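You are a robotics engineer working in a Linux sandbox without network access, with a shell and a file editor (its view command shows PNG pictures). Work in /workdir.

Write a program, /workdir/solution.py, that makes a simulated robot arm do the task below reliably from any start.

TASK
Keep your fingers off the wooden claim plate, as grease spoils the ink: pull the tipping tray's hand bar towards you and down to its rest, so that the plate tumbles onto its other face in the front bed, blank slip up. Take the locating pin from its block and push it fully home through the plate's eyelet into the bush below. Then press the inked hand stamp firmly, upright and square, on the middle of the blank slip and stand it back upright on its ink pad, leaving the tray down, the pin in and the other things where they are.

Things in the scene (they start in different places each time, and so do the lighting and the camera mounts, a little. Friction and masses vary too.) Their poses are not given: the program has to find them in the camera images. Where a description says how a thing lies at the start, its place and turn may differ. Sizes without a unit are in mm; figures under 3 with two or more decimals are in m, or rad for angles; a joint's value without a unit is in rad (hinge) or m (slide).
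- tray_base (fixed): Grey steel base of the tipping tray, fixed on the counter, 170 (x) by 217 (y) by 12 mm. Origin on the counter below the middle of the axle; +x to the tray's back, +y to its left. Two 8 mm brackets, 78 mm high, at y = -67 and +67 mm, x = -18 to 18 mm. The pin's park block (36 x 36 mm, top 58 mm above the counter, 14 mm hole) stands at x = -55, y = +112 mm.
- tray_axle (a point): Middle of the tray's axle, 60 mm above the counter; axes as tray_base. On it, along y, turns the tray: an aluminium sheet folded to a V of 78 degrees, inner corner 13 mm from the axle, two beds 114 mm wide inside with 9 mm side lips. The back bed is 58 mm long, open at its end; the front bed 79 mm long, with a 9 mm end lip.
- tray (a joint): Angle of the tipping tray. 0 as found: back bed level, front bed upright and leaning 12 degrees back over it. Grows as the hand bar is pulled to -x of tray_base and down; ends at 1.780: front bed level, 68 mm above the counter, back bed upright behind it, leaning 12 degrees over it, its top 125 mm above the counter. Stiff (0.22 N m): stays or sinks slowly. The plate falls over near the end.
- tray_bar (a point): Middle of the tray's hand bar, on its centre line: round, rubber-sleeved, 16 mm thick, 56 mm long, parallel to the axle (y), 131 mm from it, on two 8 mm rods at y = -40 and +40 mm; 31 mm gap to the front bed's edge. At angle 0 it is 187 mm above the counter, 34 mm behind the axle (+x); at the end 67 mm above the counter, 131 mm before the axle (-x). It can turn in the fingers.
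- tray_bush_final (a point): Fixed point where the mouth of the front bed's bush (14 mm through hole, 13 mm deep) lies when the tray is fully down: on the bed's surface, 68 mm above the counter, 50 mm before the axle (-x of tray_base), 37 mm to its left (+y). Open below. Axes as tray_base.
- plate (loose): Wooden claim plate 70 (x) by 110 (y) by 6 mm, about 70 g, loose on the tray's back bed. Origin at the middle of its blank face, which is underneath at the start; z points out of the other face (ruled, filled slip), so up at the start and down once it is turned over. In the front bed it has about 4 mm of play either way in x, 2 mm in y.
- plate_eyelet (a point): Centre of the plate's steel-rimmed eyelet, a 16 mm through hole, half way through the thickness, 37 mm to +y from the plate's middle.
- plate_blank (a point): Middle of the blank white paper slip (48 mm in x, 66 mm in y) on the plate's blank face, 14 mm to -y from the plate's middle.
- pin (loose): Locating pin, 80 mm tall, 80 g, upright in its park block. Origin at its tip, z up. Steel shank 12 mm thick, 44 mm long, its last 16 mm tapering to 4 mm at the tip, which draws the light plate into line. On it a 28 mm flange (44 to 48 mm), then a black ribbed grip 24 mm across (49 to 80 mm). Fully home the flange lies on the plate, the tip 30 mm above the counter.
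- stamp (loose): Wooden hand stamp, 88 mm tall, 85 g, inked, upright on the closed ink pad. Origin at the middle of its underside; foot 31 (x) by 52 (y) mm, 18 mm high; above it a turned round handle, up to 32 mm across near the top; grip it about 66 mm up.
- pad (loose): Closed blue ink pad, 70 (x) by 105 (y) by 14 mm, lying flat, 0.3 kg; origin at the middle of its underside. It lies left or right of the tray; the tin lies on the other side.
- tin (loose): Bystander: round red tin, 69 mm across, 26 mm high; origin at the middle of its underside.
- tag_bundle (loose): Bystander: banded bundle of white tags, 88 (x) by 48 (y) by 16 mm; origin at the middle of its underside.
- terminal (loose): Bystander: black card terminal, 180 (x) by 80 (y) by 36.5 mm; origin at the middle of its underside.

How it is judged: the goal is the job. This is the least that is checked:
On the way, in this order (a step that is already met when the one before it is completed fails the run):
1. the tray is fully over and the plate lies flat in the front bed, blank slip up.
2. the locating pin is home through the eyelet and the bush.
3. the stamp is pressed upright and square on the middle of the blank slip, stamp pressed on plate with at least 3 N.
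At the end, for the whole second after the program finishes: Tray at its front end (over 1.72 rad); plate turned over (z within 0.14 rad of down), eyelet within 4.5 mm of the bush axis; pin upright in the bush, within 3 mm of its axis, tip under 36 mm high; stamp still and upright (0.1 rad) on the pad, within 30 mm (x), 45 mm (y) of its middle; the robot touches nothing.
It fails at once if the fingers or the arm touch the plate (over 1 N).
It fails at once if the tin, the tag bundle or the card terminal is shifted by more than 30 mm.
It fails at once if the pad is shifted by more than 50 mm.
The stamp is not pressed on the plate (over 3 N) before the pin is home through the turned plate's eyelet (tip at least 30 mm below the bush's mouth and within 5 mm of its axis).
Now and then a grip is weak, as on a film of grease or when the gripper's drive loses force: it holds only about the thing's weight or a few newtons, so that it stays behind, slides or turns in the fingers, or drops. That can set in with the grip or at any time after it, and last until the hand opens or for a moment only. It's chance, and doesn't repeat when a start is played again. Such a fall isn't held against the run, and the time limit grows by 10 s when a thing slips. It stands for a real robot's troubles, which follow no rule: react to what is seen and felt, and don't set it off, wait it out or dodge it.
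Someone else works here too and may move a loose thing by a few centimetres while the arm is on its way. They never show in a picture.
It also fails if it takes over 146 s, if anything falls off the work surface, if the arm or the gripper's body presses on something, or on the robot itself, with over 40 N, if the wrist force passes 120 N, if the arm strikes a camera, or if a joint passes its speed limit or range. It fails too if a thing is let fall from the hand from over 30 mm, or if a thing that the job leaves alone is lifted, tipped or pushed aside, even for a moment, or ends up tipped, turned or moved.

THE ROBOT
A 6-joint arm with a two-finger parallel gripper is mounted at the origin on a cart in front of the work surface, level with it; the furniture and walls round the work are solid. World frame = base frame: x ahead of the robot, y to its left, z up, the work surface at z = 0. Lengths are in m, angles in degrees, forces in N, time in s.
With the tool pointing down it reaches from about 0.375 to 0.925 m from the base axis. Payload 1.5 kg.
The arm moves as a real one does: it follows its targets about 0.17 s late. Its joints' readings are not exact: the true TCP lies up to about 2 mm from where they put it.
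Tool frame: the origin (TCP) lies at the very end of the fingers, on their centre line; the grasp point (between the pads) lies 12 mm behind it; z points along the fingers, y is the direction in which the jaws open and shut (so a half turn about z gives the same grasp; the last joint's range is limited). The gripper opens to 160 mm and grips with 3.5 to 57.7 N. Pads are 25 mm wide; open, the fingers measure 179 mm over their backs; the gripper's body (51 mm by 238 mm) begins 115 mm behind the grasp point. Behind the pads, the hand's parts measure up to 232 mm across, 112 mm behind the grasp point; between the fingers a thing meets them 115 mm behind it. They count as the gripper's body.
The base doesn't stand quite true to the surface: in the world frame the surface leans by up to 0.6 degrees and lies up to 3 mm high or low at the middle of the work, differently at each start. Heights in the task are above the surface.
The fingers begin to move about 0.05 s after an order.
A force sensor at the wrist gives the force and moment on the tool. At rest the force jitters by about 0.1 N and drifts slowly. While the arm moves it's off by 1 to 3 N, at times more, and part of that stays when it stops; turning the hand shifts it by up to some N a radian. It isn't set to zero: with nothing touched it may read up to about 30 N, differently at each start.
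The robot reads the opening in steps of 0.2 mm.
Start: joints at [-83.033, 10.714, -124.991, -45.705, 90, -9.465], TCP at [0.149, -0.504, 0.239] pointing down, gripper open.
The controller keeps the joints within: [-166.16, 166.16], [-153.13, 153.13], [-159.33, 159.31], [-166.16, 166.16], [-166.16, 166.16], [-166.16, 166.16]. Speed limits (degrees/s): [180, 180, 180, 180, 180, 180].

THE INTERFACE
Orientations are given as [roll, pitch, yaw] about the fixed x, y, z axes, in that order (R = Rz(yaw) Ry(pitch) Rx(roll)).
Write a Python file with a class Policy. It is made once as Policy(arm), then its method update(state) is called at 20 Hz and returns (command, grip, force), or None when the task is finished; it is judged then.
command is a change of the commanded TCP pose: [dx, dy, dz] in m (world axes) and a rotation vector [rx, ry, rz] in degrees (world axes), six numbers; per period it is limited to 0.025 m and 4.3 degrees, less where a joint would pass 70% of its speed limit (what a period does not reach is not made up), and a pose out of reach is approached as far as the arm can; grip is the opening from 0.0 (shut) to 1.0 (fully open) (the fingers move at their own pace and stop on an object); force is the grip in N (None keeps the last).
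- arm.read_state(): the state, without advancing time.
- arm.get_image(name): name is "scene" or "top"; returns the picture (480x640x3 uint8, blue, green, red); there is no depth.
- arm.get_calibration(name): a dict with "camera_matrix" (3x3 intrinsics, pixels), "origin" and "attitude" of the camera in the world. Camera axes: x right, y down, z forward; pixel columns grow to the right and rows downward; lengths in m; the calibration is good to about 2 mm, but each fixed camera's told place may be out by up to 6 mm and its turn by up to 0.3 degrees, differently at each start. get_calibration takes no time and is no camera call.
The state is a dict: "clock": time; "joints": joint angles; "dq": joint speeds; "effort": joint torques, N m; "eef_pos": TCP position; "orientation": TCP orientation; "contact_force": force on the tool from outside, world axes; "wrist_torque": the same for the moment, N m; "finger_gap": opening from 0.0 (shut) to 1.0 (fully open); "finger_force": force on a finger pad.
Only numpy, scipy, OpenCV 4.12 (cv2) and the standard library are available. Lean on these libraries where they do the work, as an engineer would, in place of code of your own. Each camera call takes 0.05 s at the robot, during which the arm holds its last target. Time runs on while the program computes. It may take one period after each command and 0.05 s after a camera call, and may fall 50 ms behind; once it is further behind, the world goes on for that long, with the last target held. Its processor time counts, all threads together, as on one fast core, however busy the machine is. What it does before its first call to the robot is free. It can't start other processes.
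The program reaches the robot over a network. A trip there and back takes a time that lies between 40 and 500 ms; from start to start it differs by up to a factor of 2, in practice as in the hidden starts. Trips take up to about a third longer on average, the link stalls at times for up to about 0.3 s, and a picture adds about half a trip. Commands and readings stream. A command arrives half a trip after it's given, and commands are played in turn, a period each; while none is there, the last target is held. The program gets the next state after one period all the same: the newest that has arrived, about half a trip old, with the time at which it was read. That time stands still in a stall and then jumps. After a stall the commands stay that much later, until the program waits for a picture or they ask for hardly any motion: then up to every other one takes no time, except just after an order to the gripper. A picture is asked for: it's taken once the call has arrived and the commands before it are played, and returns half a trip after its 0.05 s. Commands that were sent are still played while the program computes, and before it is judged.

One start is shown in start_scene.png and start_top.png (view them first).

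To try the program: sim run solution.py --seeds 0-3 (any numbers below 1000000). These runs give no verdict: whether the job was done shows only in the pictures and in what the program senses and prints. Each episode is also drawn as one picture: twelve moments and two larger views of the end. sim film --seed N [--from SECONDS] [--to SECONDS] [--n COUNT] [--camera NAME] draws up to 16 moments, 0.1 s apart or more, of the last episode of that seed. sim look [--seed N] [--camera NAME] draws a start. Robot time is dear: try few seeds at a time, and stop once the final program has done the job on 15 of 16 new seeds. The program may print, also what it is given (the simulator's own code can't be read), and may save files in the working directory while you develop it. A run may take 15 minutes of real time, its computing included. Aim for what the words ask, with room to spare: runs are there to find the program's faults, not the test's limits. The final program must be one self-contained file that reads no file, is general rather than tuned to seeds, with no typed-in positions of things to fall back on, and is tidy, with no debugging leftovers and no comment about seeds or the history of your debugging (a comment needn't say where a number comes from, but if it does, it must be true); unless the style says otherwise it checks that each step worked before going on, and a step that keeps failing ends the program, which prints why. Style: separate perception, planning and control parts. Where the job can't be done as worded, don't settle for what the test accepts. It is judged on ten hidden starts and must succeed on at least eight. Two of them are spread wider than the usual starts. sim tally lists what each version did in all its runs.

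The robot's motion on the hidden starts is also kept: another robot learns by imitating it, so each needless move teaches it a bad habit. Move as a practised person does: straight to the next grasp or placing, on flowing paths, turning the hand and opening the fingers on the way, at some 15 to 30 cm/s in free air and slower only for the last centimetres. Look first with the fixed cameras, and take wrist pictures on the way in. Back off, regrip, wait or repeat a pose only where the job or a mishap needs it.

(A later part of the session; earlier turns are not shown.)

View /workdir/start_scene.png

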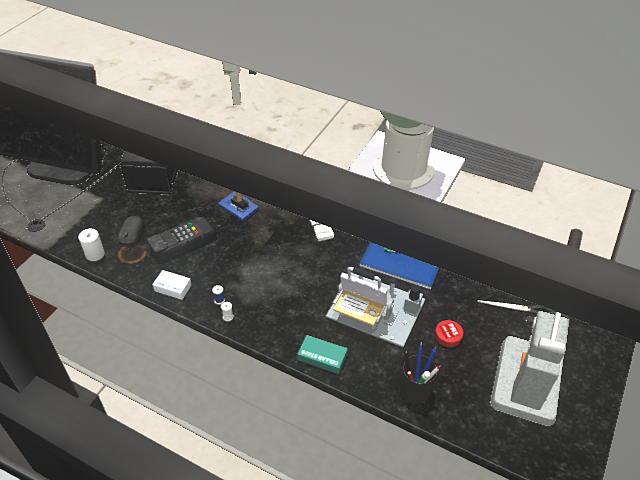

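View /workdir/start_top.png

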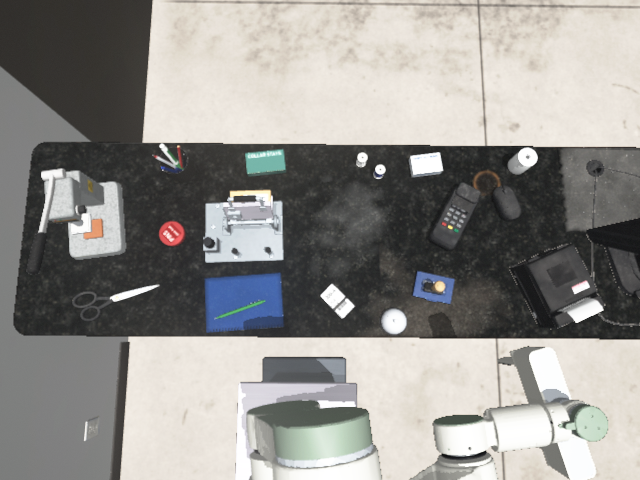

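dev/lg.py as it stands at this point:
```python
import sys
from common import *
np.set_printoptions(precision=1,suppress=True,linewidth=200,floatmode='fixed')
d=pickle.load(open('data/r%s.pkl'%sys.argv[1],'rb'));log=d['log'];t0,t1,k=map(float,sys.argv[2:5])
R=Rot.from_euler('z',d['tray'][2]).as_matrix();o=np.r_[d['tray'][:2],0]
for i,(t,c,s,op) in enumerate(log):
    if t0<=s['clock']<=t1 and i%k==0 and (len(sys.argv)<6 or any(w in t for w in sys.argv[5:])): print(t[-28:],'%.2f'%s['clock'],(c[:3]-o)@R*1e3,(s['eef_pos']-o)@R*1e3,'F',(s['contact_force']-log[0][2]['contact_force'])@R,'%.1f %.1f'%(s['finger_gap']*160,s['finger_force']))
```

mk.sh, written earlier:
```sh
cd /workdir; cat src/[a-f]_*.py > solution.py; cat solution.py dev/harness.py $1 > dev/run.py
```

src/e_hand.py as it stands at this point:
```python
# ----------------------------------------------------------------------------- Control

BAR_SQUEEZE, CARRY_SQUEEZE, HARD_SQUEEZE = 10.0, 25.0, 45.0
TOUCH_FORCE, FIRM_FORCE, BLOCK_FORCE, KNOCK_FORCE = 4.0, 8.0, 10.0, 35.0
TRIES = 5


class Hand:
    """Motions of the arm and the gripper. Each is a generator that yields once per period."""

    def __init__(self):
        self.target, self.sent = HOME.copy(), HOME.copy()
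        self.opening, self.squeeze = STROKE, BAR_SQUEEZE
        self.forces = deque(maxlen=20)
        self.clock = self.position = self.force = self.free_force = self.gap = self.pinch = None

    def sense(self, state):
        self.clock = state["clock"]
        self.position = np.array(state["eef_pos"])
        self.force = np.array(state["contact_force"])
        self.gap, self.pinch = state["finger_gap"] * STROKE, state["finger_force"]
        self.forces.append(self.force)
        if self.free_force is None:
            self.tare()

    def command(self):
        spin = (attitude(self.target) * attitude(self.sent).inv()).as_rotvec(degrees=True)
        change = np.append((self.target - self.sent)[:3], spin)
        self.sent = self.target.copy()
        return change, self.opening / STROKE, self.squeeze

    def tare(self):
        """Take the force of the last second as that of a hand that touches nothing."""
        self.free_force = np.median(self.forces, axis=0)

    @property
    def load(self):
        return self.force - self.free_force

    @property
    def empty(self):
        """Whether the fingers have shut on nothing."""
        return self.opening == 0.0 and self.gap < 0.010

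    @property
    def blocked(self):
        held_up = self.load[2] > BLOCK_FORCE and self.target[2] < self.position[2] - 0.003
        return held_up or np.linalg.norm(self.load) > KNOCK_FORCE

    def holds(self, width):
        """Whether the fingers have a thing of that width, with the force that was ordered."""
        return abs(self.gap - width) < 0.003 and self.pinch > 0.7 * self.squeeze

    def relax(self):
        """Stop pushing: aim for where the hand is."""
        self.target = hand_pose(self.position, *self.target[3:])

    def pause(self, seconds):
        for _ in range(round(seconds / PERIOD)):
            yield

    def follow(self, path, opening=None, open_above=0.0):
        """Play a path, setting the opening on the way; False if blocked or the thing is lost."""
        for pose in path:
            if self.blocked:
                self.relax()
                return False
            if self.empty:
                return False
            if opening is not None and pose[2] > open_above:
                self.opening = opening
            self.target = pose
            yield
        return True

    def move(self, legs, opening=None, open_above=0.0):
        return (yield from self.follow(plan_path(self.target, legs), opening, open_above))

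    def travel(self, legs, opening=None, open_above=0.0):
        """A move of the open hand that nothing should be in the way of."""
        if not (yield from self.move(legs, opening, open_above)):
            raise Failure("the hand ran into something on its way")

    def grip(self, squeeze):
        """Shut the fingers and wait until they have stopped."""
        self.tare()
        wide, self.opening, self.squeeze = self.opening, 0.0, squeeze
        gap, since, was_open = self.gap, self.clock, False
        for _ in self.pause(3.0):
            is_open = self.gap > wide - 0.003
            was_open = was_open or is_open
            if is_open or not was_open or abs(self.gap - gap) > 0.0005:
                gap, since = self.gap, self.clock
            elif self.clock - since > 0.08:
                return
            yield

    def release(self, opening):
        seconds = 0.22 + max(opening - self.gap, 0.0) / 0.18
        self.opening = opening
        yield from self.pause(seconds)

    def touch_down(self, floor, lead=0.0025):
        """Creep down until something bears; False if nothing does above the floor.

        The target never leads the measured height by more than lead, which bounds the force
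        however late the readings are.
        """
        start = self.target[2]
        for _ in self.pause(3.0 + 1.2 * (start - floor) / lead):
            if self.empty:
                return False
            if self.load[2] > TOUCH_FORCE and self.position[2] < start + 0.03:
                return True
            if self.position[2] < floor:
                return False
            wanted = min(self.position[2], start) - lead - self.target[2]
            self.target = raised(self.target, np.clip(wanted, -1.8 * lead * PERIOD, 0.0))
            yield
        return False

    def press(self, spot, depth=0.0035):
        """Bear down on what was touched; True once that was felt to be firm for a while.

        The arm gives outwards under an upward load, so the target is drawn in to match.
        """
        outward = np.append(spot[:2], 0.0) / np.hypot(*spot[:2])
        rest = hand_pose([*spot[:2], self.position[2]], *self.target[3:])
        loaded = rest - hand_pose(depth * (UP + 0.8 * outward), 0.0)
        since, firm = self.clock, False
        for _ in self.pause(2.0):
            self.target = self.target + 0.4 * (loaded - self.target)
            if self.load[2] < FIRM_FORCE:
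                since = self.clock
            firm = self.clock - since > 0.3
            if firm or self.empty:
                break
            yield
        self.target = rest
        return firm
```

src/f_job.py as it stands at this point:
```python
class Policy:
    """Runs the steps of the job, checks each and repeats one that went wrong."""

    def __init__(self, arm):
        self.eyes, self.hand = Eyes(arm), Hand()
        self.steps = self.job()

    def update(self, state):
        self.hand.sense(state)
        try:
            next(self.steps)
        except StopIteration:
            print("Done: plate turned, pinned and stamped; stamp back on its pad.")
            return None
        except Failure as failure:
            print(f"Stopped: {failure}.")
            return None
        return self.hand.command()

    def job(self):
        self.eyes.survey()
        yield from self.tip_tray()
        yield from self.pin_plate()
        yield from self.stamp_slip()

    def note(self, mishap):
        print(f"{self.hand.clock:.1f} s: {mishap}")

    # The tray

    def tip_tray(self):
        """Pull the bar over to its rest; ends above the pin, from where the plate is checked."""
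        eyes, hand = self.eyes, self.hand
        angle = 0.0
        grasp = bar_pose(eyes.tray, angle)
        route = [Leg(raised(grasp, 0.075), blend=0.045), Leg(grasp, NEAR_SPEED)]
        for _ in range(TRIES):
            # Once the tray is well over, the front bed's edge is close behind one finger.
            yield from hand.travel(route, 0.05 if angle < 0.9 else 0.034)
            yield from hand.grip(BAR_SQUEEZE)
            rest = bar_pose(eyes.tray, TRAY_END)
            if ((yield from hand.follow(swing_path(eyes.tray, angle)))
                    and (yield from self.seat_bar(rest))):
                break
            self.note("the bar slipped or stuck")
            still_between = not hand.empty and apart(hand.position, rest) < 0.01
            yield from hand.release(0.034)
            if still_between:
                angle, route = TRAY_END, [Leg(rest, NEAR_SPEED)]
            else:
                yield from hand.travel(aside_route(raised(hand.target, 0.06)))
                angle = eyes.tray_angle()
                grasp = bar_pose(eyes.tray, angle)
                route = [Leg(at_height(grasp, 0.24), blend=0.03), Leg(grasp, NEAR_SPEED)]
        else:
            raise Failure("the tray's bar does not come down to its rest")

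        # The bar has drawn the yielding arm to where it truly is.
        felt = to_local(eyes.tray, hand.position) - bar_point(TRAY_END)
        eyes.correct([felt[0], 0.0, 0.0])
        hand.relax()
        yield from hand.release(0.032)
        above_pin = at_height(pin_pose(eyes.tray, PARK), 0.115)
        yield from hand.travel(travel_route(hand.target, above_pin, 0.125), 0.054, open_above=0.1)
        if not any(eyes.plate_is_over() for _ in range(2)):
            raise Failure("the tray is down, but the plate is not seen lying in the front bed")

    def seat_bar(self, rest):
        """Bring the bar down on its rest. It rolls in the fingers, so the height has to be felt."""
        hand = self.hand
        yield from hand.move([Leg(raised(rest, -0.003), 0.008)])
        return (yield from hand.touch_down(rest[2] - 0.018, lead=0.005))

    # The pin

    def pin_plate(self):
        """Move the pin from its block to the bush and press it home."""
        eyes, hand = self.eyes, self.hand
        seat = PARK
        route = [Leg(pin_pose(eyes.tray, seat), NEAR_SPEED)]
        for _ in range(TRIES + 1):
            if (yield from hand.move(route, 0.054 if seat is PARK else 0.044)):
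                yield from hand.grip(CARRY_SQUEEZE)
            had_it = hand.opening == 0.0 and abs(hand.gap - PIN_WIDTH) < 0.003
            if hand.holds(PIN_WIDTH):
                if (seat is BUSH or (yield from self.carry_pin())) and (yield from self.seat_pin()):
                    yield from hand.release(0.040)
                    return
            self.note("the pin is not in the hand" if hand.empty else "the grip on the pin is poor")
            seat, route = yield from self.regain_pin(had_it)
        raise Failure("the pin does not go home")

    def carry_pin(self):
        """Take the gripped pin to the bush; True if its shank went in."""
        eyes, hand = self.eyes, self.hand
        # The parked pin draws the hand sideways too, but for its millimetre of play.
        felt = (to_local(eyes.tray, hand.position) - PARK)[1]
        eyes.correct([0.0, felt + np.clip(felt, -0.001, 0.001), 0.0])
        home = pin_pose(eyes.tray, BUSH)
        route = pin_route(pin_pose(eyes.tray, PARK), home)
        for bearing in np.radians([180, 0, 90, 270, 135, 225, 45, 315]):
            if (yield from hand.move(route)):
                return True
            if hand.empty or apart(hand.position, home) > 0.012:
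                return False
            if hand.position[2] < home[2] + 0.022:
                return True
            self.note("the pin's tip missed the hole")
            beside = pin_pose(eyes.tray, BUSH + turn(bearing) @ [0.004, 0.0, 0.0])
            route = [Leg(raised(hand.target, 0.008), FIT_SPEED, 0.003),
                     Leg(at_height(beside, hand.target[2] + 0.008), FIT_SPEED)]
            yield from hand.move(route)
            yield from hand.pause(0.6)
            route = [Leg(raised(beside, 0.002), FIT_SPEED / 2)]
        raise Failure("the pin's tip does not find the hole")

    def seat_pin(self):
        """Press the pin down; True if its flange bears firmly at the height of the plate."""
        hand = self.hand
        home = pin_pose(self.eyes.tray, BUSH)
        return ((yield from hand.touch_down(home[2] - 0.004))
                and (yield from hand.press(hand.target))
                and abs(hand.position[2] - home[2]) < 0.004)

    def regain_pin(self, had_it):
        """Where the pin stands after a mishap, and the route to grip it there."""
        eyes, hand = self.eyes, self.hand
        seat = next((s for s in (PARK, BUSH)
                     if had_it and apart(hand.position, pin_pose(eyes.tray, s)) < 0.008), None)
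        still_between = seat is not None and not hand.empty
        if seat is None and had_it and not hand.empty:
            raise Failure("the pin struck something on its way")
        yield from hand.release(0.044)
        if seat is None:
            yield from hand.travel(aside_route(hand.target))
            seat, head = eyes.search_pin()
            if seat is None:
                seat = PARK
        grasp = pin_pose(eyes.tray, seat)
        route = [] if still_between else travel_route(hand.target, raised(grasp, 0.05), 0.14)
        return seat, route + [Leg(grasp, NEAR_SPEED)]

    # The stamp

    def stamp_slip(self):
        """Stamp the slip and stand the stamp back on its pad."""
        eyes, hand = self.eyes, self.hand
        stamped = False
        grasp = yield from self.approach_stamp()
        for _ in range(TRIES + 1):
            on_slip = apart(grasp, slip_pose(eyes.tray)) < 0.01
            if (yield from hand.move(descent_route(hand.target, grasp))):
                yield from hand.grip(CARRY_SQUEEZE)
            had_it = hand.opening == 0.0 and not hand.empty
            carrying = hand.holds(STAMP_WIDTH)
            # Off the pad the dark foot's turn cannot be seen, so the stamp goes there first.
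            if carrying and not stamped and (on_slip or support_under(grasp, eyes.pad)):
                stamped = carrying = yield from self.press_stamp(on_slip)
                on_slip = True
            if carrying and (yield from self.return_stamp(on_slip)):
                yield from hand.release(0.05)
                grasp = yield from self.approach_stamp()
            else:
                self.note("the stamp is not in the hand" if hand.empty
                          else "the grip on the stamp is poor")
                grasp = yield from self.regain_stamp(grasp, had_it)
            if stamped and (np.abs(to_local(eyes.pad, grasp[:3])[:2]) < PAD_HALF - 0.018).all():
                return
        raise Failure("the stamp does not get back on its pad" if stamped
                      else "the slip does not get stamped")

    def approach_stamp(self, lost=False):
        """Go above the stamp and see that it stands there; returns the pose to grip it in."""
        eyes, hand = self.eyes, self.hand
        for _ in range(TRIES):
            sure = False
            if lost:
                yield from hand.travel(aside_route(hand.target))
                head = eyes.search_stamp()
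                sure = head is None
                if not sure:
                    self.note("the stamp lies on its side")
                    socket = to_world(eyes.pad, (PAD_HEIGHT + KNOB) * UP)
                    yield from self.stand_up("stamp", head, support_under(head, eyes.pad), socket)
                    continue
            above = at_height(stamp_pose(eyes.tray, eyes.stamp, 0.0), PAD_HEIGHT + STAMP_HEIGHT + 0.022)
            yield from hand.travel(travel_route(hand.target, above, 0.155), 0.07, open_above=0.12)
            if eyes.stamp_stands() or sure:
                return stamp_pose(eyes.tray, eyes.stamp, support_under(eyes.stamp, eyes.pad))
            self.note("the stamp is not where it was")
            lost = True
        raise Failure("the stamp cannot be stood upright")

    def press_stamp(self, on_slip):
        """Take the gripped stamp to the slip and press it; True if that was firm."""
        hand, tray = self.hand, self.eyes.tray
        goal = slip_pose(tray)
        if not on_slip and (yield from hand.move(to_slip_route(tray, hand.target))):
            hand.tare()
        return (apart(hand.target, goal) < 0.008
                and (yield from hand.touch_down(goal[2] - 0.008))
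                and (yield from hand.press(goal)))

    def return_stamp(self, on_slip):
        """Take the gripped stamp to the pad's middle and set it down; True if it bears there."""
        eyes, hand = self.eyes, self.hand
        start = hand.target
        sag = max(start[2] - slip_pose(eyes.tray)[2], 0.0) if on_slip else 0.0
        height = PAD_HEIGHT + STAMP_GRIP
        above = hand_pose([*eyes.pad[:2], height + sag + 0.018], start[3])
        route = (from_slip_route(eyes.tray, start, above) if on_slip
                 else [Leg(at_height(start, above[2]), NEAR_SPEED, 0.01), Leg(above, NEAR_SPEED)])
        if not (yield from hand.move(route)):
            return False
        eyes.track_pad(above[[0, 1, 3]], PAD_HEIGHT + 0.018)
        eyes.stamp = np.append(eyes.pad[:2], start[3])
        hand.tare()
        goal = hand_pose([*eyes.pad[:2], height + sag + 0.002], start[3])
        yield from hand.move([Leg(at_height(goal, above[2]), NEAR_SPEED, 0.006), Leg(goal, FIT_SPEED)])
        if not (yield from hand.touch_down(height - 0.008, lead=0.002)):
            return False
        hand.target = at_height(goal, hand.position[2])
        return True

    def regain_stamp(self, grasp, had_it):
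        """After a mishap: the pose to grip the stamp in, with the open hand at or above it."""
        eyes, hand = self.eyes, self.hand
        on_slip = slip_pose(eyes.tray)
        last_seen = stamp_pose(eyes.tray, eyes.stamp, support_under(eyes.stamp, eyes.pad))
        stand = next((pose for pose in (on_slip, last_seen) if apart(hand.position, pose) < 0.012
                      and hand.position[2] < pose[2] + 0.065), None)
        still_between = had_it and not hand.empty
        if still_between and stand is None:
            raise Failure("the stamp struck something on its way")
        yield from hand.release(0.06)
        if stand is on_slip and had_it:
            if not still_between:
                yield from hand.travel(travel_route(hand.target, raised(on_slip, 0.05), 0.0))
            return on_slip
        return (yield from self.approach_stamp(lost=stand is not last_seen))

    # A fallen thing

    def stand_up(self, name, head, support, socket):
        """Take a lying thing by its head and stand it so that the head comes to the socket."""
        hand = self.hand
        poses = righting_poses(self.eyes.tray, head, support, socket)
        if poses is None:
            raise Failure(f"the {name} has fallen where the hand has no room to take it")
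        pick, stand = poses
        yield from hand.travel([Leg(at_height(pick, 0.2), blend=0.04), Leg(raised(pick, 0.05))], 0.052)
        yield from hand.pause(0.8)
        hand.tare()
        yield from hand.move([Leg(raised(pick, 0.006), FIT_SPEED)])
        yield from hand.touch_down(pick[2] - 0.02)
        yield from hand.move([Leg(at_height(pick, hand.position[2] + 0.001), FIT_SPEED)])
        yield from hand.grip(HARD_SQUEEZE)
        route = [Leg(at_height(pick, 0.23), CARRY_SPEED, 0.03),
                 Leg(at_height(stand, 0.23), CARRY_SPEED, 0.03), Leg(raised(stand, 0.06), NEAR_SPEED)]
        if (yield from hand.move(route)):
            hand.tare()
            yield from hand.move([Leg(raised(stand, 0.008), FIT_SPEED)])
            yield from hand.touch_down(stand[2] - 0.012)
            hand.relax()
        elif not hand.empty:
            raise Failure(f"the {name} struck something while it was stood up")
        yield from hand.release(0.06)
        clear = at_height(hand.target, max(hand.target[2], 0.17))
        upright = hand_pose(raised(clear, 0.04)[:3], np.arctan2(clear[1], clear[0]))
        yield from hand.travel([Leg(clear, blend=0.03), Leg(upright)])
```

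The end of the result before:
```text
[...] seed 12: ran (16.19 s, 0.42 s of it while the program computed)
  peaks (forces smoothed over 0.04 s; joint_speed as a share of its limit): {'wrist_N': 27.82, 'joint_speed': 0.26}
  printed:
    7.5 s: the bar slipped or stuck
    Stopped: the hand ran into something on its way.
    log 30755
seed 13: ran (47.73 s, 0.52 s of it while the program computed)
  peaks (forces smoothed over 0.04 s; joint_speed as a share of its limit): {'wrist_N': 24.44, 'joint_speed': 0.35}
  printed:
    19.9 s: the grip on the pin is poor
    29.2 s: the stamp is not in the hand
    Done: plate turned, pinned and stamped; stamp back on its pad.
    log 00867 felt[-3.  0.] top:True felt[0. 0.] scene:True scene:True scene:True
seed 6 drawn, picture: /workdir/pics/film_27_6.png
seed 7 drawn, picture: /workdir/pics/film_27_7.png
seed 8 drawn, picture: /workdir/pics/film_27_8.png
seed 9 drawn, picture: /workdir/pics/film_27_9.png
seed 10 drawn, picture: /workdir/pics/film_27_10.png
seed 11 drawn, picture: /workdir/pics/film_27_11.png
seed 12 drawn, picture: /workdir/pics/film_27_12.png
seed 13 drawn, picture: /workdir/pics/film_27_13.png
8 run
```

```bash
cd /workdir; python3 dev/lg.py 30755 4.8 9 2;python3 dev/lg.py 30755 12 17 4; echo; python3 dev/lg.py 00867 13 33 4
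```

View /workdir/pics/film_27_12.png

```text
tip_tray/travel/move/follow 4.89 [ 34.0   0.0 175.7] [ 23.1 -18.1 238.8] F [0.2 2.1 1.1] 50.0 0.0
tip_tray/travel/move/follow 4.99 [ 34.0   0.0 173.0] [ 28.3  -6.8 225.9] F [0.2 1.2 0.1] 50.0 0.0
tip_tray/grip 5.09 [ 34.0   0.0 172.8] [ 30.6  -1.8 212.7] F [-1.1  0.5 -0.4] 50.0 0.0
tip_tray/grip 5.17 [ 34.0   0.0 172.8] [ 32.6  -0.6 204.3] F [-0.7  1.5  0.2] 50.0 0.0
tip_tray/grip 5.29 [ 34.0   0.0 172.8] [ 33.5  -0.4 192.8] F [-0.3  0.3  0.3] 50.0 0.0
tip_tray/grip 5.39 [ 34.0   0.0 172.8] [ 33.6  -0.4 183.2] F [-0.1  0.9 -0.5] 50.0 0.0
tip_tray/grip 5.49 [ 34.0   0.0 172.8] [ 33.1  -0.5 175.9] F [-0.9  0.1 -1.0] 50.0 0.0
tip_tray/grip 5.59 [ 34.0   0.0 172.8] [ 33.6  -0.4 173.6] F [-0.2  0.1 -0.5] 43.2 0.0
tip_tray/grip 5.69 [ 34.0   0.0 172.8] [ 34.2  -0.2 173.7] F [-15.3  -2.7  14.7] 25.1 11.7
tip_tray/grip 5.79 [ 34.0   0.0 172.8] [ 32.2  -0.0 173.0] F [-19.2  -3.5  19.7] 21.1 9.8
tip_tray/grip 5.87 [ 34.0   0.0 172.8] [ 32.0  -0.0 173.0] F [-20.2  -4.3  18.9] 20.7 10.0
tip_tray/follow 5.99 [ 32.7  -0.0 173.2] [ 32.0  -0.0 173.0] F [-20.3  -4.0  18.8] 20.7 10.0
tip_tray/follow 6.08 [ 29.1   0.0 174.0] [ 32.1  -0.0 173.0] F [-19.9  -3.6  18.9] 20.9 10.0
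tip_tray/follow 6.17 [ 23.3   0.0 175.2] [ 32.0  -0.0 173.0] F [-20.2  -3.7  19.1] 20.7 10.0
tip_tray/follow 6.29 [ 15.6  -0.0 176.4] [ 32.0  -0.0 173.0] F [-20.4  -3.8  19.0] 20.7 10.0
tip_tray/follow 6.39 [  6.0  -0.0 177.2] [ 32.0  -0.0 173.0] F [-20.2  -3.9  18.9] 20.7 10.0
tip_tray/follow 6.49 [ -5.1   0.0 177.2] [ 31.7  -0.0 173.0] F [-19.6  -3.7  18.5] 20.1 10.0
tip_tray/follow 6.58 [-17.4  -0.0 176.1] [ 29.9  -0.0 173.0] F [-19.9  -3.8  17.2] 16.5 10.0
tip_tray/follow 6.68 [-30.5  -0.0 173.7] [ 28.2  -0.0 173.5] F [ 2.4  1.5 -4.1] 15.9 10.0
tip_tray/follow 6.79 [-44.1  -0.0 169.7] [ 22.5  -0.0 175.1] F [ 3.3  2.2 -3.7] 15.9 10.0
tip_tray/follow 6.89 [-57.7   0.0 163.9] [ 15.0  -0.1 176.8] F [ 3.4  1.9 -2.9] 15.9 10.0
tip_tray/follow 6.99 [-70.9  -0.0 156.5] [  5.9  -0.1 178.4] F [ 4.0  1.6 -0.6] 15.9 10.0
tip_tray/follow 7.08 [-83.2  -0.0 147.6] [ -3.3  -0.1 179.2] F [4.8 0.9 1.6] 15.9 10.0
tip_tray/follow 7.19 [-94.3   0.0 137.3] [-15.2  -0.1 179.4] F [ 2.6 -0.3  5.9] 15.9 10.0
tip_tray/follow 7.29 [-104.0    0.0  126.2] [-28.1  -0.2 177.0] F [ 1.8 -0.9  4.3] 15.9 10.0
tip_tray/follow 7.39 [-112.0   -0.0  114.5] [-41.6  -0.2 172.8] F [ 1.2 -1.5  7.4] 15.9 10.0
tip_tray/follow 7.48 [-118.4    0.0  102.7] [-53.9  -0.3 167.6] F [-0.8 -0.9  8.5] 15.9 10.0
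tip_tray/release/pause 7.59 [-61.6  -0.3 163.5] [-68.2  -0.3 159.6] F [-0.7 -1.8  8.0] 15.9 10.0
tip_tray/release/pause 7.69 [-61.6  -0.3 163.5] [-80.8  -0.4 150.5] F [-5.4 -2.9 10.6] 15.9 10.0
tip_tray/release/pause 7.79 [-61.6  -0.3 163.5] [-93.0  -0.5 139.3] F [-8.5 -2.3 11.2] 15.9 10.0
tip_tray/travel/move/follow 7.88 [-61.6  -0.3 165.1] [-102.9   -0.6  128.3] F [-9.1 -3.0  8.7] 15.9 10.0
tip_tray/travel/move/follow 7.99 [-61.6  -0.3 172.0] [-112.4   -0.5  114.9] F [-2.8 -1.4 -0.3] 16.5 0.0
tip_tray/travel/move/follow 8.09 [-61.6  -0.3 186.0] [-111.9   -0.5  112.7] F [-3.3 -0.6 -2.9] 29.9 0.0
tip_tray/travel/move/follow 8.19 [-64.1   1.8 206.2] [-106.0    0.1  118.6] F [-14.2  -3.4   4.3] 33.6 7.2
tip_tray/travel/move/follow 8.28 [-77.7  13.4 222.5] [-104.8    0.1  120.2] F [-13.5  -3.7   4.4] 34.0 6.6
tip_tray/travel/move/follow 8.39 [-98.5  31.1 226.6] [-104.5    0.1  120.8] F [-10.2  -2.8   1.4] 34.0 4.9
tip_tray/travel/move/follow 8.49 [-119.7   49.2  228.5] [-102.8    0.2  124.2] F [-2.4  0.0 -3.3] 34.0 1.3
tip_tray/travel/move/follow 8.59 [-141.0   67.3  230.3] [-102.3    0.6  132.4] F [-2.6 -0.3 -3.7] 34.0 1.1
tip_tray/travel/move/follow 8.69 [-162.3   85.4  232.1] [-100.8    0.7  148.0] F [ 0.3 -0.0 -0.5] 34.0 0.0
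tip_tray/travel/move/follow 8.79 [-183.6  103.5  233.9] [-104.1    5.0  167.6] F [ 1.9 -0.7  0.9] 34.0 0.0
tip_tray/travel/move/follow 8.89 [-204.9  121.6  235.7] [-115.5   17.7  183.1] F [ 1.2 -1.3  2.1] 34.0 0.0
tip_tray/travel/move/follow 8.99 [-226.1  139.7  237.5] [-135.6   34.1  188.2] F [-0.1  0.2  0.8] 34.0 0.0
tip_tray/travel/move/follow 12.19 [-221.9   99.3  243.8] [-372.3  221.0  205.8] F [-1.7  0.9 -0.3] 34.0 0.0
tip_tray/travel/move/follow 12.40 [-184.1   58.0  242.2] [-334.9  180.3  204.5] F [-0.5  0.1 -0.6] 34.0 0.0
tip_tray/travel/move/follow 12.60 [-147.4   17.8  239.4] [-297.7  139.8  203.1] F [-1.8  1.2  1.3] 34.0 0.0
tip_tray/travel/move/follow 12.80 [-131.6    0.5  216.6] [-260.0   98.6  201.7] F [-1.4  0.3  1.2] 34.0 0.0
tip_tray/travel/move/follow 13.00 [-131.1    0.0  195.7] [-223.2   56.9  199.9] F [ 0.0  0.3 -1.2] 34.0 0.0
tip_tray/travel/move/follow 13.20 [-131.1    0.0  175.7] [-186.6   19.0  196.3] F [ 1.3 -1.2  1.4] 34.0 0.0
tip_tray/travel/move/follow 13.40 [-131.1    0.0  155.7] [-171.3    2.1  175.9] F [-0.4  0.6 -0.3] 34.0 0.0
tip_tray/travel/move/follow 13.60 [-131.1    0.0  135.7] [-169.6    0.0  154.5] F [ 0.3  0.4 -0.6] 34.0 0.0
tip_tray/travel/move/follow 13.80 [-131.1    0.0  115.7] [-169.0    0.1  134.5] F [-0.9 -0.3  0.8] 34.0 0.0
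tip_tray/travel/move/follow 14.00 [-131.1    0.0   95.7] [-168.6    0.2  114.5] F [-0.2  0.9 -0.0] 34.0 0.0
tip_tray/travel/move/follow 14.19 [-131.1    0.0   75.7] [-168.2    0.3   95.2] F [0.2 0.4 0.2] 34.0 0.0
tip_tray/travel/move/follow 14.41 [-131.1    0.0   57.0] [-167.8    0.4   73.4] F [-0.5 -0.4  0.1] 34.0 0.0

pin_plate/move/follow 13.67 [-55.0 112.0 102.1] [-55.3 111.7 114.8] F [ 1.1 -1.0 -0.1] 53.9 0.0
pin_plate/move/follow 13.88 [-55.0 112.0  82.2] [-55.2 111.9 114.9] F [ 0.9 -1.0 -0.1] 53.9 0.0
pin_plate/move/follow 14.04 [-55.0 112.0  72.2] [-55.2 111.9 114.6] F [ 1.0 -1.0  0.3] 53.9 0.0
pin_plate/grip 14.28 [-55.0 112.0  72.0] [-54.2 112.4 104.8] F [ 0.7 -1.0 -0.2] 53.9 0.0
pin_plate/grip 14.47 [-55.0 112.0  72.0] [-55.2 111.9  85.5] F [ 1.2 -0.8 -0.7] 53.9 0.0
pin_plate/grip 14.66 [-55.0 112.0  72.0] [-56.0 111.5  72.9] F [ 1.0 -1.0 -1.1] 53.9 0.0
pin_plate/grip 14.88 [-55.0 112.0  72.0] [-54.7 112.0  72.7] F [ 0.7 -0.7 -0.8] 22.7 25.0
_plate/carry_pin/move/follow 15.07 [-55.0 112.0  76.2] [-54.6 111.9  72.6] F [ 0.6 -1.6  0.3] 22.7 21.3
_plate/carry_pin/move/follow 15.28 [-55.0 112.0 101.7] [-54.6 111.9  72.3] F [ 1.1 -1.6  1.1] 22.9 14.8
_plate/carry_pin/move/follow 15.46 [-55.0 111.5 133.7] [-54.8 111.9  72.1] F [ 1.4 -1.4  1.0] 22.9 14.8
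_plate/carry_pin/move/follow 15.67 [-53.8  93.5 156.4] [-56.6 111.5  72.7] F [ 1.1 -1.5 -2.1] 22.9 14.8
_plate/carry_pin/move/follow 15.85 [-51.7  61.8 158.0] [-57.0 111.5  90.8] F [ 0.7 -0.8 -1.7] 22.9 14.8
_plate/carry_pin/move/follow 16.07 [-50.2  39.4 150.0] [-56.0 111.9 125.5] F [ 1.3 -0.5 -0.2] 22.9 14.8
_plate/carry_pin/move/follow 16.27 [-50.0  37.0 139.1] [-53.7 101.4 153.6] F [0.8 0.1 0.0] 22.9 14.8
_plate/carry_pin/move/follow 16.48 [-50.0  37.0 131.1] [-53.4  68.1 156.4] F [ 0.1 -0.7 -1.8] 22.9 14.8
_plate/carry_pin/move/follow 16.68 [-50.0  37.0 123.1] [-50.1  43.2 152.2] F [ 1.3 -1.4  0.3] 22.9 14.8
_plate/carry_pin/move/follow 16.88 [-50.0  37.0 115.1] [-50.5  37.6 140.5] F [ 1.2 -1.0 -1.4] 22.9 14.8
_plate/carry_pin/move/follow 17.07 [-50.0  37.0 107.1] [-50.1  37.5 132.7] F [ 0.5 -0.2 -0.7] 22.9 14.8
_plate/carry_pin/move/follow 17.27 [-50.0  37.0  99.1] [-50.0  37.3 125.1] F [ 0.8 -0.2 -0.8] 22.9 14.8
_plate/carry_pin/move/follow 17.47 [-50.0  37.0  91.7] [-50.0  37.1 117.0] F [ 0.7 -1.2 -0.6] 22.9 14.8
in_plate/seat_pin/touch_down 17.66 [-50.0  37.0  89.8] [-50.0  36.9 109.4] F [ 0.6 -0.7 -0.8] 22.9 14.8
in_plate/seat_pin/touch_down 17.88 [-50.0  37.0  88.9] [-49.9  36.8 100.7] F [ 0.7 -1.3 -0.7] 22.9 14.8
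in_plate/seat_pin/touch_down 18.06 [-50.0  37.0  88.0] [-50.1  36.8  93.6] F [ 1.2 -1.3 -0.4] 22.9 14.8
in_plate/seat_pin/touch_down 18.27 [-50.0  37.0  87.5] [-50.0  36.8  90.1] F [ 0.9 -1.4 -1.0] 22.9 14.8
in_plate/seat_pin/touch_down 18.48 [-50.0  37.0  86.9] [-49.9  36.8  89.3] F [ 0.8 -1.5 -1.0] 22.9 14.8
in_plate/seat_pin/touch_down 18.68 [-50.0  37.0  86.1] [-49.5  36.9  88.6] F [ 0.8 -2.0  1.0] 22.9 14.8
in_plate/seat_pin/touch_down 18.88 [-50.0  37.0  85.3] [-49.6  36.8  87.8] F [ 1.3 -1.9  1.0] 22.9 14.8
in_plate/seat_pin/touch_down 19.07 [-50.0  37.0  84.6] [-49.9  36.8  87.1] F [ 1.3 -2.0  1.3] 22.9 14.8
in_plate/seat_pin/touch_down 19.27 [-50.0  37.0  83.8] [-50.0  36.8  86.2] F [ 1.2 -2.0  1.2] 22.9 14.8
in_plate/seat_pin/touch_down 19.45 [-50.0  37.0  83.0] [-50.0  36.8  85.5] F [ 0.9 -1.9  1.1] 22.9 14.8
in_plate/seat_pin/touch_down 19.68 [-50.0  37.0  82.2] [-50.0  36.8  84.7] F [ 1.1 -1.8  1.1] 22.9 14.8
ate/regain_pin/release/pause 19.87 [-50.0  37.0  81.7] [-50.0  36.8  84.0] F [ 0.9 -1.9  1.2] 22.9 14.8
ate/regain_pin/release/pause 20.07 [-50.0  37.0  81.7] [-50.0  36.8  83.1] F [ 0.8 -1.8  1.2] 22.9 14.8
pin_plate/move/follow 20.26 [-50.0  37.0  83.1] [-50.0  36.8  82.3] F [ 0.7 -2.2  1.4] 22.9 14.8
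pin_plate/move/follow 20.48 [-50.0  37.0  88.0] [-50.6  37.3  81.3] F [ 1.2 -1.2 -0.1] 38.0 0.0
pin_plate/grip 20.68 [-50.0  37.0  88.0] [-50.3  37.0  81.4] F [ 1.2 -1.2 -0.4] 44.0 0.0
pin_plate/grip 20.87 [-50.0  37.0  88.0] [-50.5  36.8  81.7] F [ 1.4 -0.8 -0.7] 44.0 0.0
pin_plate/grip 21.07 [-50.0  37.0  88.0] [-50.2  37.0  87.2] F [ 1.2 -0.6 -0.1] 37.2 0.0
in_plate/seat_pin/touch_down 21.27 [-50.0  37.0  87.8] [-50.2  36.8  87.7] F [ 1.0 -0.9 -0.1] 22.7 25.0
in_plate/seat_pin/touch_down 21.47 [-50.0  37.0  86.9] [-50.2  36.8  87.7] F [ 0.7 -1.0  0.3] 22.7 25.0
in_plate/seat_pin/touch_down 21.51 [-50.0  37.0  86.0] [-50.2  36.8  87.7] F [ 0.8 -1.1  0.4] 22.7 25.0
in_plate/seat_pin/touch_down 21.86 [-50.0  37.0  85.3] [-50.2  36.8  87.8] F [ 1.0 -0.9 -0.6] 22.7 25.0
in_plate/seat_pin/touch_down 22.07 [-50.0  37.0  85.2] [-50.2  36.8  87.8] F [ 1.0 -1.0 -0.4] 22.7 25.0
in_plate/seat_pin/touch_down 22.27 [-50.0  37.0  85.2] [-49.8  36.8  87.7] F [-0.4 -1.7  2.8] 22.7 25.0
pin_plate/seat_pin/press 22.48 [-52.2  35.9  84.3] [-49.0  36.7  87.6] F [-5.6 -4.5 13.0] 22.7 25.0
pin_plate/seat_pin/press 22.66 [-52.5  35.8  84.2] [-48.6  36.7  87.6] F [-9.9 -6.3 19.5] 22.7 25.0
pin_plate/release/pause 22.87 [-50.0  37.0  87.7] [-48.5  36.7  87.6] F [-9.8 -6.1 19.3] 22.7 25.0
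ach_stamp/travel/move/follow 23.07 [-50.0  37.0  89.3] [-48.9  36.6  87.6] F [-4.8 -4.3 15.0] 22.7 25.0
ach_stamp/travel/move/follow 23.26 [-50.0  37.0 110.2] [-50.7  36.9  85.9] F [ 1.0 -0.7 -0.0] 28.3 0.0
ach_stamp/travel/move/follow 23.48 [-51.6  19.2 149.1] [-49.7  37.2  87.5] F [ 1.2 -0.8 -0.1] 39.8 0.0
ach_stamp/travel/move/follow 23.68 [-56.5 -35.2 151.0] [-50.1  37.0  87.4] F [ 1.0 -1.1 -0.3] 40.0 0.0
ach_stamp/travel/move/follow 23.71 [-61.5 -90.8 148.0] [-50.2  37.0  87.5] F [ 1.1 -1.1 -0.3] 40.0 0.0
ach_stamp/travel/move/follow 24.07 [ -66.5 -146.4  144.9] [-51.3  36.4 115.8] F [ 2.2 -0.0 -2.3] 49.6 0.0
ach_stamp/travel/move/follow 24.25 [ -71.5 -202.0  141.9] [-48.5  21.0 149.1] F [1.9 1.8 2.0] 69.3 0.0
ach_stamp/travel/move/follow 24.48 [ -76.4 -257.5  138.8] [-55.6 -36.0 152.6] F [-0.2 -0.6 -0.2] 70.1 0.0
ach_stamp/travel/move/follow 24.68 [ -81.4 -313.1  135.7] [-60.4 -91.5 149.8] F [ 0.5 -0.5  0.2] 70.1 0.0
ach_stamp/travel/move/follow 24.88 [ -86.4 -368.7  132.7] [ -65.1 -147.2  146.9] F [ 0.9 -1.7  0.7] 70.1 0.0
ach_stamp/travel/move/follow 25.07 [ -91.4 -424.3  129.6] [ -69.6 -200.6  144.0] F [ 0.6  0.5 -0.8] 70.1 0.0
ach_stamp/travel/move/follow 25.27 [ -96.3 -479.0  126.6] [ -74.3 -258.7  141.7] F [ 0.6  0.9 -1.3] 70.1 0.0
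ach_stamp/travel/move/follow 25.48 [ -99.7 -516.2  124.6] [ -80.3 -314.0  137.9] F [ 1.8 -1.5 -0.3] 70.1 0.0
ach_stamp/travel/move/follow 25.65 [-100.6 -526.5  124.0] [ -84.1 -362.9  135.7] F [ 0.5 -3.2 -1.1] 70.1 0.0
stamp_slip/move/follow 26.68 [-100.6 -526.6  119.9] [-100.4 -525.8  124.1] F [ 0.8 -0.8 -0.4] 70.1 0.0
stamp_slip/move/follow 26.90 [-100.6 -526.6  100.8] [-100.6 -526.3  124.0] F [ 0.8 -0.5 -0.0] 70.1 0.0
stamp_slip/move/follow 27.07 [-100.6 -526.6   80.8] [-100.7 -526.6  123.9] F [ 0.6 -0.4 -0.0] 70.1 0.0
stamp_slip/move/follow 27.30 [-100.6 -526.6   70.2] [ -99.6 -527.5  121.4] F [ 1.4 -1.0  0.5] 70.1 0.0
stamp_slip/grip 27.48 [-100.6 -526.6   70.0] [-100.6 -526.8  105.1] F [ 1.4 -0.8 -0.3] 70.1 0.0
stamp_slip/grip 27.68 [-100.6 -526.6   70.0] [-100.8 -526.7   85.0] F [ 1.2 -1.9 -0.6] 70.1 0.0
stamp_slip/grip 27.89 [-100.6 -526.6   70.0] [-101.3 -526.3   71.0] F [ 1.0 -0.5 -0.9] 69.3 0.0
stamp_slip/grip 28.08 [-100.6 -526.6   70.0] [-100.3 -527.1   70.8] F [ 0.9 -0.8 -0.1] 36.4 0.0
slip/press_stamp/move/follow 28.30 [-100.6 -526.6   71.6] [-100.2 -527.2   70.8] F [ 0.5 -1.0  1.7] 29.3 25.0
slip/press_stamp/move/follow 28.50 [-100.6 -526.3   92.5] [-100.6 -526.9   70.1] F [ 0.6 -0.9  0.1] 29.9 4.6
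slip/press_stamp/move/follow 28.69 [ -98.9 -509.4  131.2] [-100.7 -526.9   70.0] F [ 0.6 -1.1  0.3] 29.9 4.6
slip/press_stamp/move/follow 28.90 [ -94.5 -464.8  143.7] [-101.5 -526.2   70.2] F [ 0.7 -1.1 -1.1] 29.9 4.6
slip/press_stamp/move/follow 29.08 [ -89.8 -417.3  146.6] [-102.7 -525.2   84.6] F [ 0.5 -0.8 -1.2] 29.9 4.5
p/regain_stamp/release/pause 29.30 [ -88.6 -405.4  147.3] [ -99.2 -515.3  124.1] F [ 1.3 -2.8 -0.3] 0.8 0.0
p/regain_stamp/release/pause 29.50 [ -88.6 -405.4  147.3] [ -94.6 -476.2  143.7] F [ 0.6 -1.8  0.3] 0.4 0.0
ach_stamp/travel/move/follow 29.70 [ -88.7 -405.5  147.6] [ -91.2 -428.2  146.7] F [ 1.2 -1.3  0.7] 1.2 0.0
ach_stamp/travel/move/follow 29.88 [ -89.9 -418.1  150.4] [ -88.9 -407.9  147.9] F [1.3 0.2 0.0] 32.4 0.0
ach_stamp/travel/move/follow 30.08 [ -93.9 -458.5  141.4] [ -88.8 -406.8  147.8] F [ 0.7 -1.1 -0.4] 59.1 0.0
ach_stamp/travel/move/follow 30.30 [ -98.4 -504.3  129.7] [ -88.8 -406.2  147.6] F [ 1.0 -1.0 -0.1] 68.7 0.0
ach_stamp/travel/move/follow 30.48 [-100.4 -524.9  124.4] [ -89.7 -411.5  149.0] F [ 1.1  0.1 -0.6] 69.9 0.0
stamp_slip/move/follow 30.70 [-100.6 -526.6  123.7] [ -92.8 -449.5  143.6] F [ 1.3 -1.1  0.5] 70.1 0.0
stamp_slip/move/follow 31.57 [-100.6 -526.6  110.8] [-100.5 -526.2  124.1] F [ 0.7 -1.1 -0.4] 70.1 0.0
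stamp_slip/move/follow 31.76 [-100.6 -526.6   90.8] [-100.6 -526.5  124.0] F [ 1.0 -1.1 -0.3] 70.1 0.0
stamp_slip/move/follow 31.98 [-100.6 -526.6   72.9] [-100.4 -526.9  123.7] F [ 0.9 -0.7  0.0] 70.1 0.0
stamp_slip/grip 32.17 [-100.6 -526.6   70.0] [ -99.6 -527.6  113.3] F [ 1.2 -0.5 -0.1] 70.1 0.0
stamp_slip/grip 32.37 [-100.6 -526.6   70.0] [-100.9 -526.6   94.2] F [ 0.9 -0.5 -0.6] 70.1 0.0
stamp_slip/grip 32.55 [-100.6 -526.6   70.0] [-101.0 -526.6   77.6] F [ 1.6 -0.5 -0.3] 70.1 0.0
stamp_slip/grip 32.77 [-100.6 -526.6   70.0] [-100.7 -526.8   70.4] F [ 0.7 -0.8  0.0] 54.3 0.0
stamp_slip/grip 32.98 [-100.6 -526.6   70.0] [-100.3 -527.1   70.7] F [ 0.5 -0.8  0.2] 29.3 25.0
```

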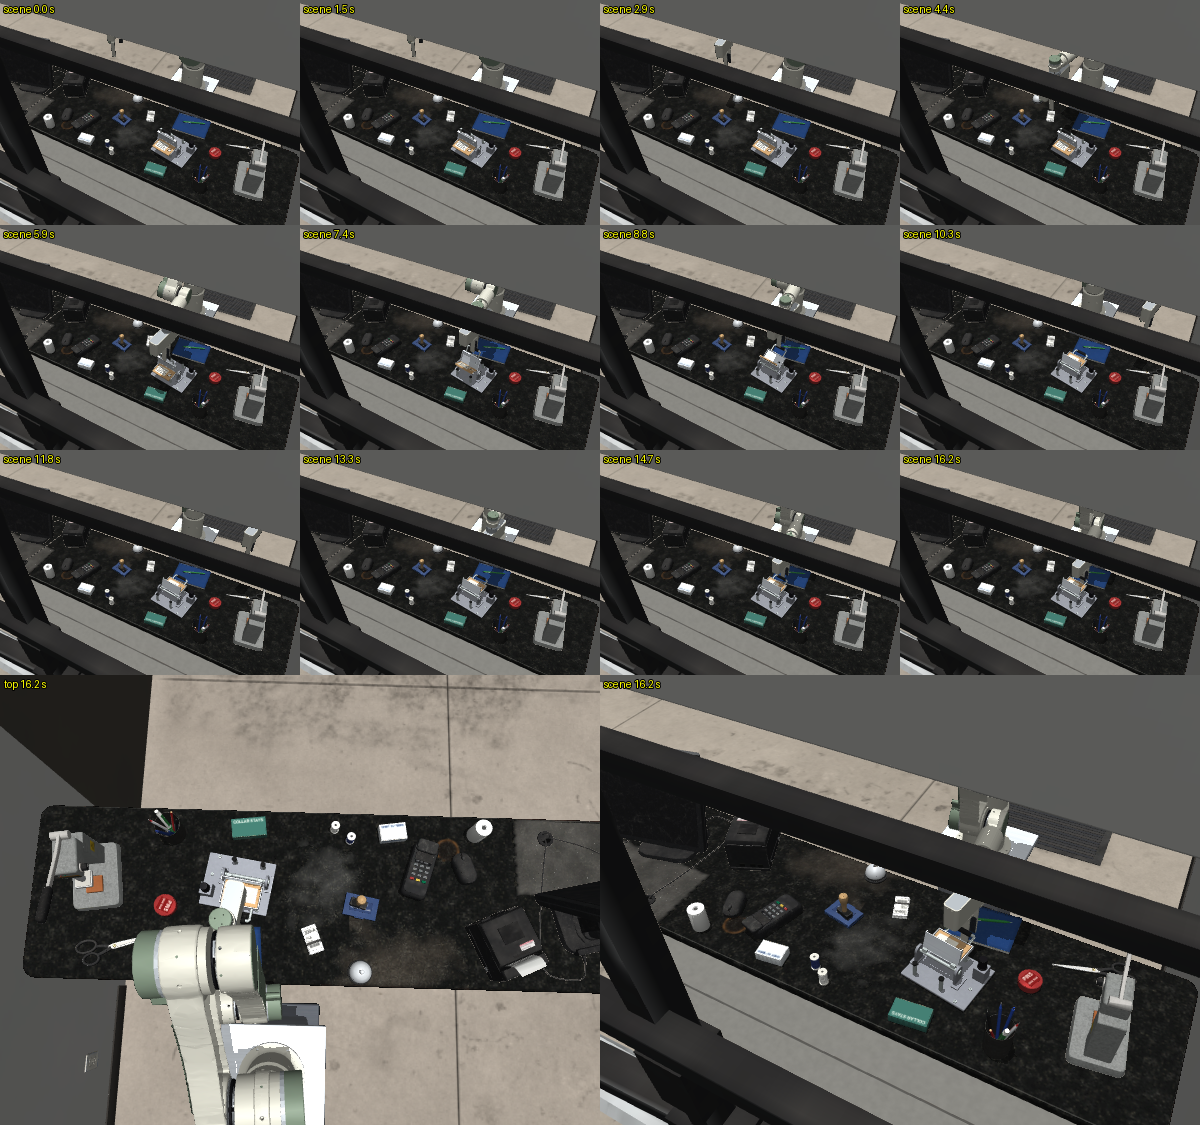

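```bash
cd /workdir; for k in 61524 60825 34218; do python3 dev/lg.py $k 0 50 3 press_stamp/press press_stamp/touch | tail -6; done
python3 - <<'E'
s=open('src/e_hand.py').read()
s=s.replace('''        spin = (attitude(self.target) * attitude(self.sent).inv()).as_rotvec(degrees=True)
        change = np.append((self.target - self.sent)[:3], spin)
        self.sent = self.target.copy()
        return change, self.opening / STROKE, self.squeeze
''','''        """The step towards the target, kept small enough for the robot to take all of it."""
        step = self.target - self.sent
        step /= max(np.linalg.norm(step * POSE_SCALE) / LONGEST_STEP, 1.0)
        spin = (attitude(self.sent + step) * attitude(self.sent).inv()).as_rotvec(degrees=True)
        self.sent = self.sent + step
        return np.append(step[:3], spin), self.opening / STROKE, self.squeeze
''').replace('TRIES = 5','LONGEST_STEP = 0.015\nTRIES = 5').replace('10.0, 35.0','10.0, 40.0')
a=s.index('    @property\n    def blocked');b=s.index('    def relax')
s=s[:a]+'''    @property
    def weak(self):
        """Whether the fingers pinch with much less than the force that was ordered."""
        return self.pinch < 0.8 * self.squeeze

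    def holds(self, width):
        return abs(self.gap - width) < 0.003 and not self.weak

    def blocked(self, limit):
        held_up = self.load[2] > limit and self.target[2] < self.position[2] - 0.003
        return held_up or np.linalg.norm(self.load) > KNOCK_FORCE

'''+s[b:]
s=s.replace('def follow(self, path, opening=None, open_above=0.0):','def follow(self, path, opening=None, open_above=0.0, limit=BLOCK_FORCE):').replace('if self.blocked:','if self.blocked(limit):')
s=s.replace('''    def follow(''','''    def settle(self):
        """Wait until the readings have caught up with the target."""
        for _ in self.pause(1.5):
            if np.linalg.norm(self.position - self.target[:3]) < 0.002:
                break
            yield
        yield from self.pause(0.15)

    def follow(''')
s=s.replace('''    def grip(''','''    def carry(self, legs):
        """Take the gripped thing along the legs; False after a mishap.

        If the grip is felt to weaken while the thing is still over its seat, it is put back.
        """
        seat = self.target
        for pose in plan_path(seat, legs):
            if self.weak and apart(self.target, seat) < 0.015:
                yield from self.move([Leg(at_height(seat, self.target[2]))])
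                yield from self.settle()
                yield from self.move([Leg(seat, FIT_SPEED)])
                return False
            if not (yield from self.follow([pose])):
                return False
        return True

    def grip(''')
s=s.replace('def press(self, spot, depth=0.0035):','def press(self, spot, depth, draw):').replace('depth * (UP + 0.8 * outward)','depth * UP + draw * outward').replace("The arm gives outwards under an upward load, so the target is drawn in to match.","The arm gives outwards under an upward load; drawing the target in keeps it on the spot.")
open('src/e_hand.py','w').write(s)
s=open('src/f_job.py').read()
s=s.replace('angle = 0.0\n','angle = 0.025  # a little way round, so that the grip does not push the tray on its stop\n').replace('swing_path(eyes.tray, angle))','swing_path(eyes.tray, angle), limit=KNOCK_FORCE)')
s=s.replace('hand.press(hand.target)','hand.press(hand.target, depth=0.003, draw=0.0)').replace('hand.press(goal)','hand.press(goal, depth=0.0032, draw=0.0034)')
s=s.replace('''        return ((yield from hand.touch_down(home[2] - 0.004))''','''        return (not hand.weak
                and (yield from hand.touch_down(home[2] - 0.004))''')
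a=s.index('        route = pin_route(');b=s.index('''        raise Failure("the pin's tip does''')
s=s[:a]+'''        hand.target = pin_pose(eyes.tray, PARK)
        went_in = yield from hand.carry(pin_route(hand.target, home))
        for bearing in np.radians([180, 0, 90, 270, 135, 225, 45, 315]):
            if went_in or hand.empty or apart(hand.target, home) > 0.012:
                return went_in
            if hand.position[2] < home[2] + 0.022:
                return True  # it has slid in the fingers, so its flange bears early
            self.note("the pin's tip missed the hole")
            beside = pin_pose(eyes.tray, BUSH + turn(bearing) @ [0.004, 0.0, 0.0])
            clear = hand.target[2] + 0.009
            yield from hand.settle()
            yield from hand.move([Leg(at_height(hand.target, clear), FIT_SPEED, 0.003),
                                  Leg(at_height(beside, clear), FIT_SPEED)])
            yield from hand.settle()
            went_in = yield from hand.move([Leg(raised(beside, 0.002), FIT_SPEED / 2)])
'''+s[b:]
s=s.replace('hand.move(to_slip_route','hand.carry(to_slip_route').replace('''        if not (yield from hand.move(route)):
            return False
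        eyes.track_pad''','''        if not (yield from hand.carry(route)):
            return False
        eyes.track_pad''')
s=s.replace('''apart(hand.position, pose) < 0.012
                      and hand.position[2] < pose[2] + 0.065)''','''apart(hand.position, pose) < 0.025)''').replace('regain_stamp(grasp, had_it)','regain_stamp(had_it)').replace('regain_stamp(self, grasp, had_it)','regain_stamp(self, had_it)')
open('src/f_job.py','w').write(s)
E
cat > dev/inj_drop.py <<'E'

def inject(s,tag,st,r):
    I=s._inj;h=s.hand
    if 'u' not in I: I['u']=np.random.default_rng(int(s.eyes.tray[0]*1e7)).random();I['n']=0
    y=to_local(s.eyes.tray,h.target[:3])[1]
    if not I['n']:
        if WHAT=='pin' and 'carry_pin' in tag and y<.109-.066*I['u']: I['n']=1
        if WHAT=='stamp' and 'press_stamp' in tag and abs(y)<abs(to_local(s.eyes.tray,s.eyes.pad*[1,1,0])[1])*(.97-.75*I['u']): I['n']=1
        if I['n']: print('inject at y %.3f'%y)
    if 0<I['n']<9:
        I['n']+=1;return r[0],(.027 if WHAT=='pin' else .034)/.16,r[2]
    return r
E
sh dev/mk.sh dev/inj_drop.py; echo "WHAT='pin'" >> dev/run.py; sim run dev/run.py --seeds 12-15 | grep -v drawn
```

```text
_slip/press_stamp/touch_down 25.02 [-50.0 -14.0 134.6] [-50.4 -17.7 152.2] F [-2.1 -0.0 -0.7] 29.3 25.0
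_slip/press_stamp/touch_down 25.17 [-50.0 -14.0 133.9] [-50.9 -15.4 141.5] F [-1.8  0.4 -1.1] 29.3 25.0
stamp_slip/press_stamp/press 25.31 [-51.1 -14.0 133.5] [-50.1 -15.0 137.0] F [-4.1  0.5  5.2] 29.3 25.0
stamp_slip/press_stamp/press 25.47 [-52.4 -14.0 133.5] [-48.2 -14.9 137.0] F [-3.7  0.4  8.2] 29.3 25.0
stamp_slip/press_stamp/press 25.62 [-52.7 -14.0 133.5] [-47.4 -14.8 137.0] F [-4.5  0.4 10.1] 29.3 25.0
_slip/press_stamp/touch_down 29.31 [-50.0 -14.0 127.4] [-50.1 -14.1 129.9] F [-1.1  0.5 -0.9] 29.1 25.0
_slip/press_stamp/touch_down 29.46 [-50.0 -14.0 127.2] [-50.0 -14.1 129.7] F [-1.1  0.9 -0.8] 29.1 25.0
_slip/press_stamp/touch_down 29.62 [-50.0 -14.0 126.7] [-49.8 -14.1 129.2] F [-1.4  0.4  0.4] 29.1 25.0
_slip/press_stamp/touch_down 29.75 [-50.0 -14.0 126.6] [-49.2 -14.1 129.1] F [-1.9 -0.1  2.8] 29.1 25.0
stamp_slip/press_stamp/press 29.93 [-52.1 -14.5 125.8] [-48.5 -14.1 129.1] F [-2.9 -0.5  7.5] 29.1 25.0
stamp_slip/press_stamp/press 30.07 [-52.6 -14.6 125.6] [-48.2 -14.1 129.1] F [-3.0 -0.3  8.4] 29.1 25.0
_slip/press_stamp/touch_down 26.70 [-50.0 -14.0 130.2] [-50.1 -14.1 132.5] F [ 0.7  0.2 -0.8] 29.3 25.0
_slip/press_stamp/touch_down 26.84 [-50.0 -14.0 130.0] [-50.0 -14.1 132.5] F [ 0.8  0.3 -0.7] 29.3 25.0
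_slip/press_stamp/touch_down 27.00 [-50.0 -14.0 129.5] [-50.0 -14.0 132.0] F [0.7 0.9 0.5] 29.3 25.0
_slip/press_stamp/touch_down 27.15 [-50.0 -14.0 129.5] [-49.3 -14.1 132.0] F [-0.0  0.6  3.6] 29.3 25.0
stamp_slip/press_stamp/press 27.29 [-52.2 -14.1 128.7] [-48.5 -14.1 132.0] F [-0.8  0.9  8.1] 29.3 25.0
stamp_slip/press_stamp/press 27.44 [-52.7 -14.2 128.5] [-47.9 -14.2 132.0] F [-1.3  1.1 10.2] 29.3 25.0
seed 12: ran (23.88 s, 0.47 s of it while the program computed)
  peaks (forces smoothed over 0.04 s; joint_speed as a share of its limit): {'wrist_N': 26.86, 'joint_speed': 0.34}
  printed:
    inject at y 0.101
    16.3 s: the pin is not in the hand
    18.5 s: the pin is not in the hand
    Stopped: pin lost.
    log 30755 felt[-3.8  0. ] top:True felt[0.  0.4]
seed 13: ran (24.97 s, 0.48 s of it while the program computed)
  peaks (forces smoothed over 0.04 s; joint_speed as a share of its limit): {'wrist_N': 23.15, 'joint_speed': 0.35}
  printed:
    inject at y 0.070
    16.9 s: the pin is not in the hand
    19.2 s: the pin is not in the hand
    Stopped: pin lost.
    log 00867 felt[-3.  0.] top:True felt[ 0. -0.]
seed 14: ran (22.84 s, 0.47 s of it while the program computed)
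  peaks (forces smoothed over 0.04 s; joint_speed as a share of its limit): {'wrist_N': 18.4, 'joint_speed': 0.33}
  printed:
    inject at y 0.101
    15.2 s: the pin is not in the hand
    17.3 s: the pin is not in the hand
    Stopped: pin lost.
    log 12113 felt[1.6 0. ] top:True felt[ 0. -1.]
seed 15: ran (23.88 s, 0.49 s of it while the program computed)
  peaks (forces smoothed over 0.04 s; joint_speed as a share of its limit): {'wrist_N': 16.64, 'joint_speed': 0.34}
  printed:
    inject at y 0.047
    15.3 s: the pin is not in the hand
    17.6 s: the pin is not in the hand
    Stopped: pin lost.
    log 89876 felt[2.7 0. ] top:True felt[ 0.  -1.3]
4 run
```

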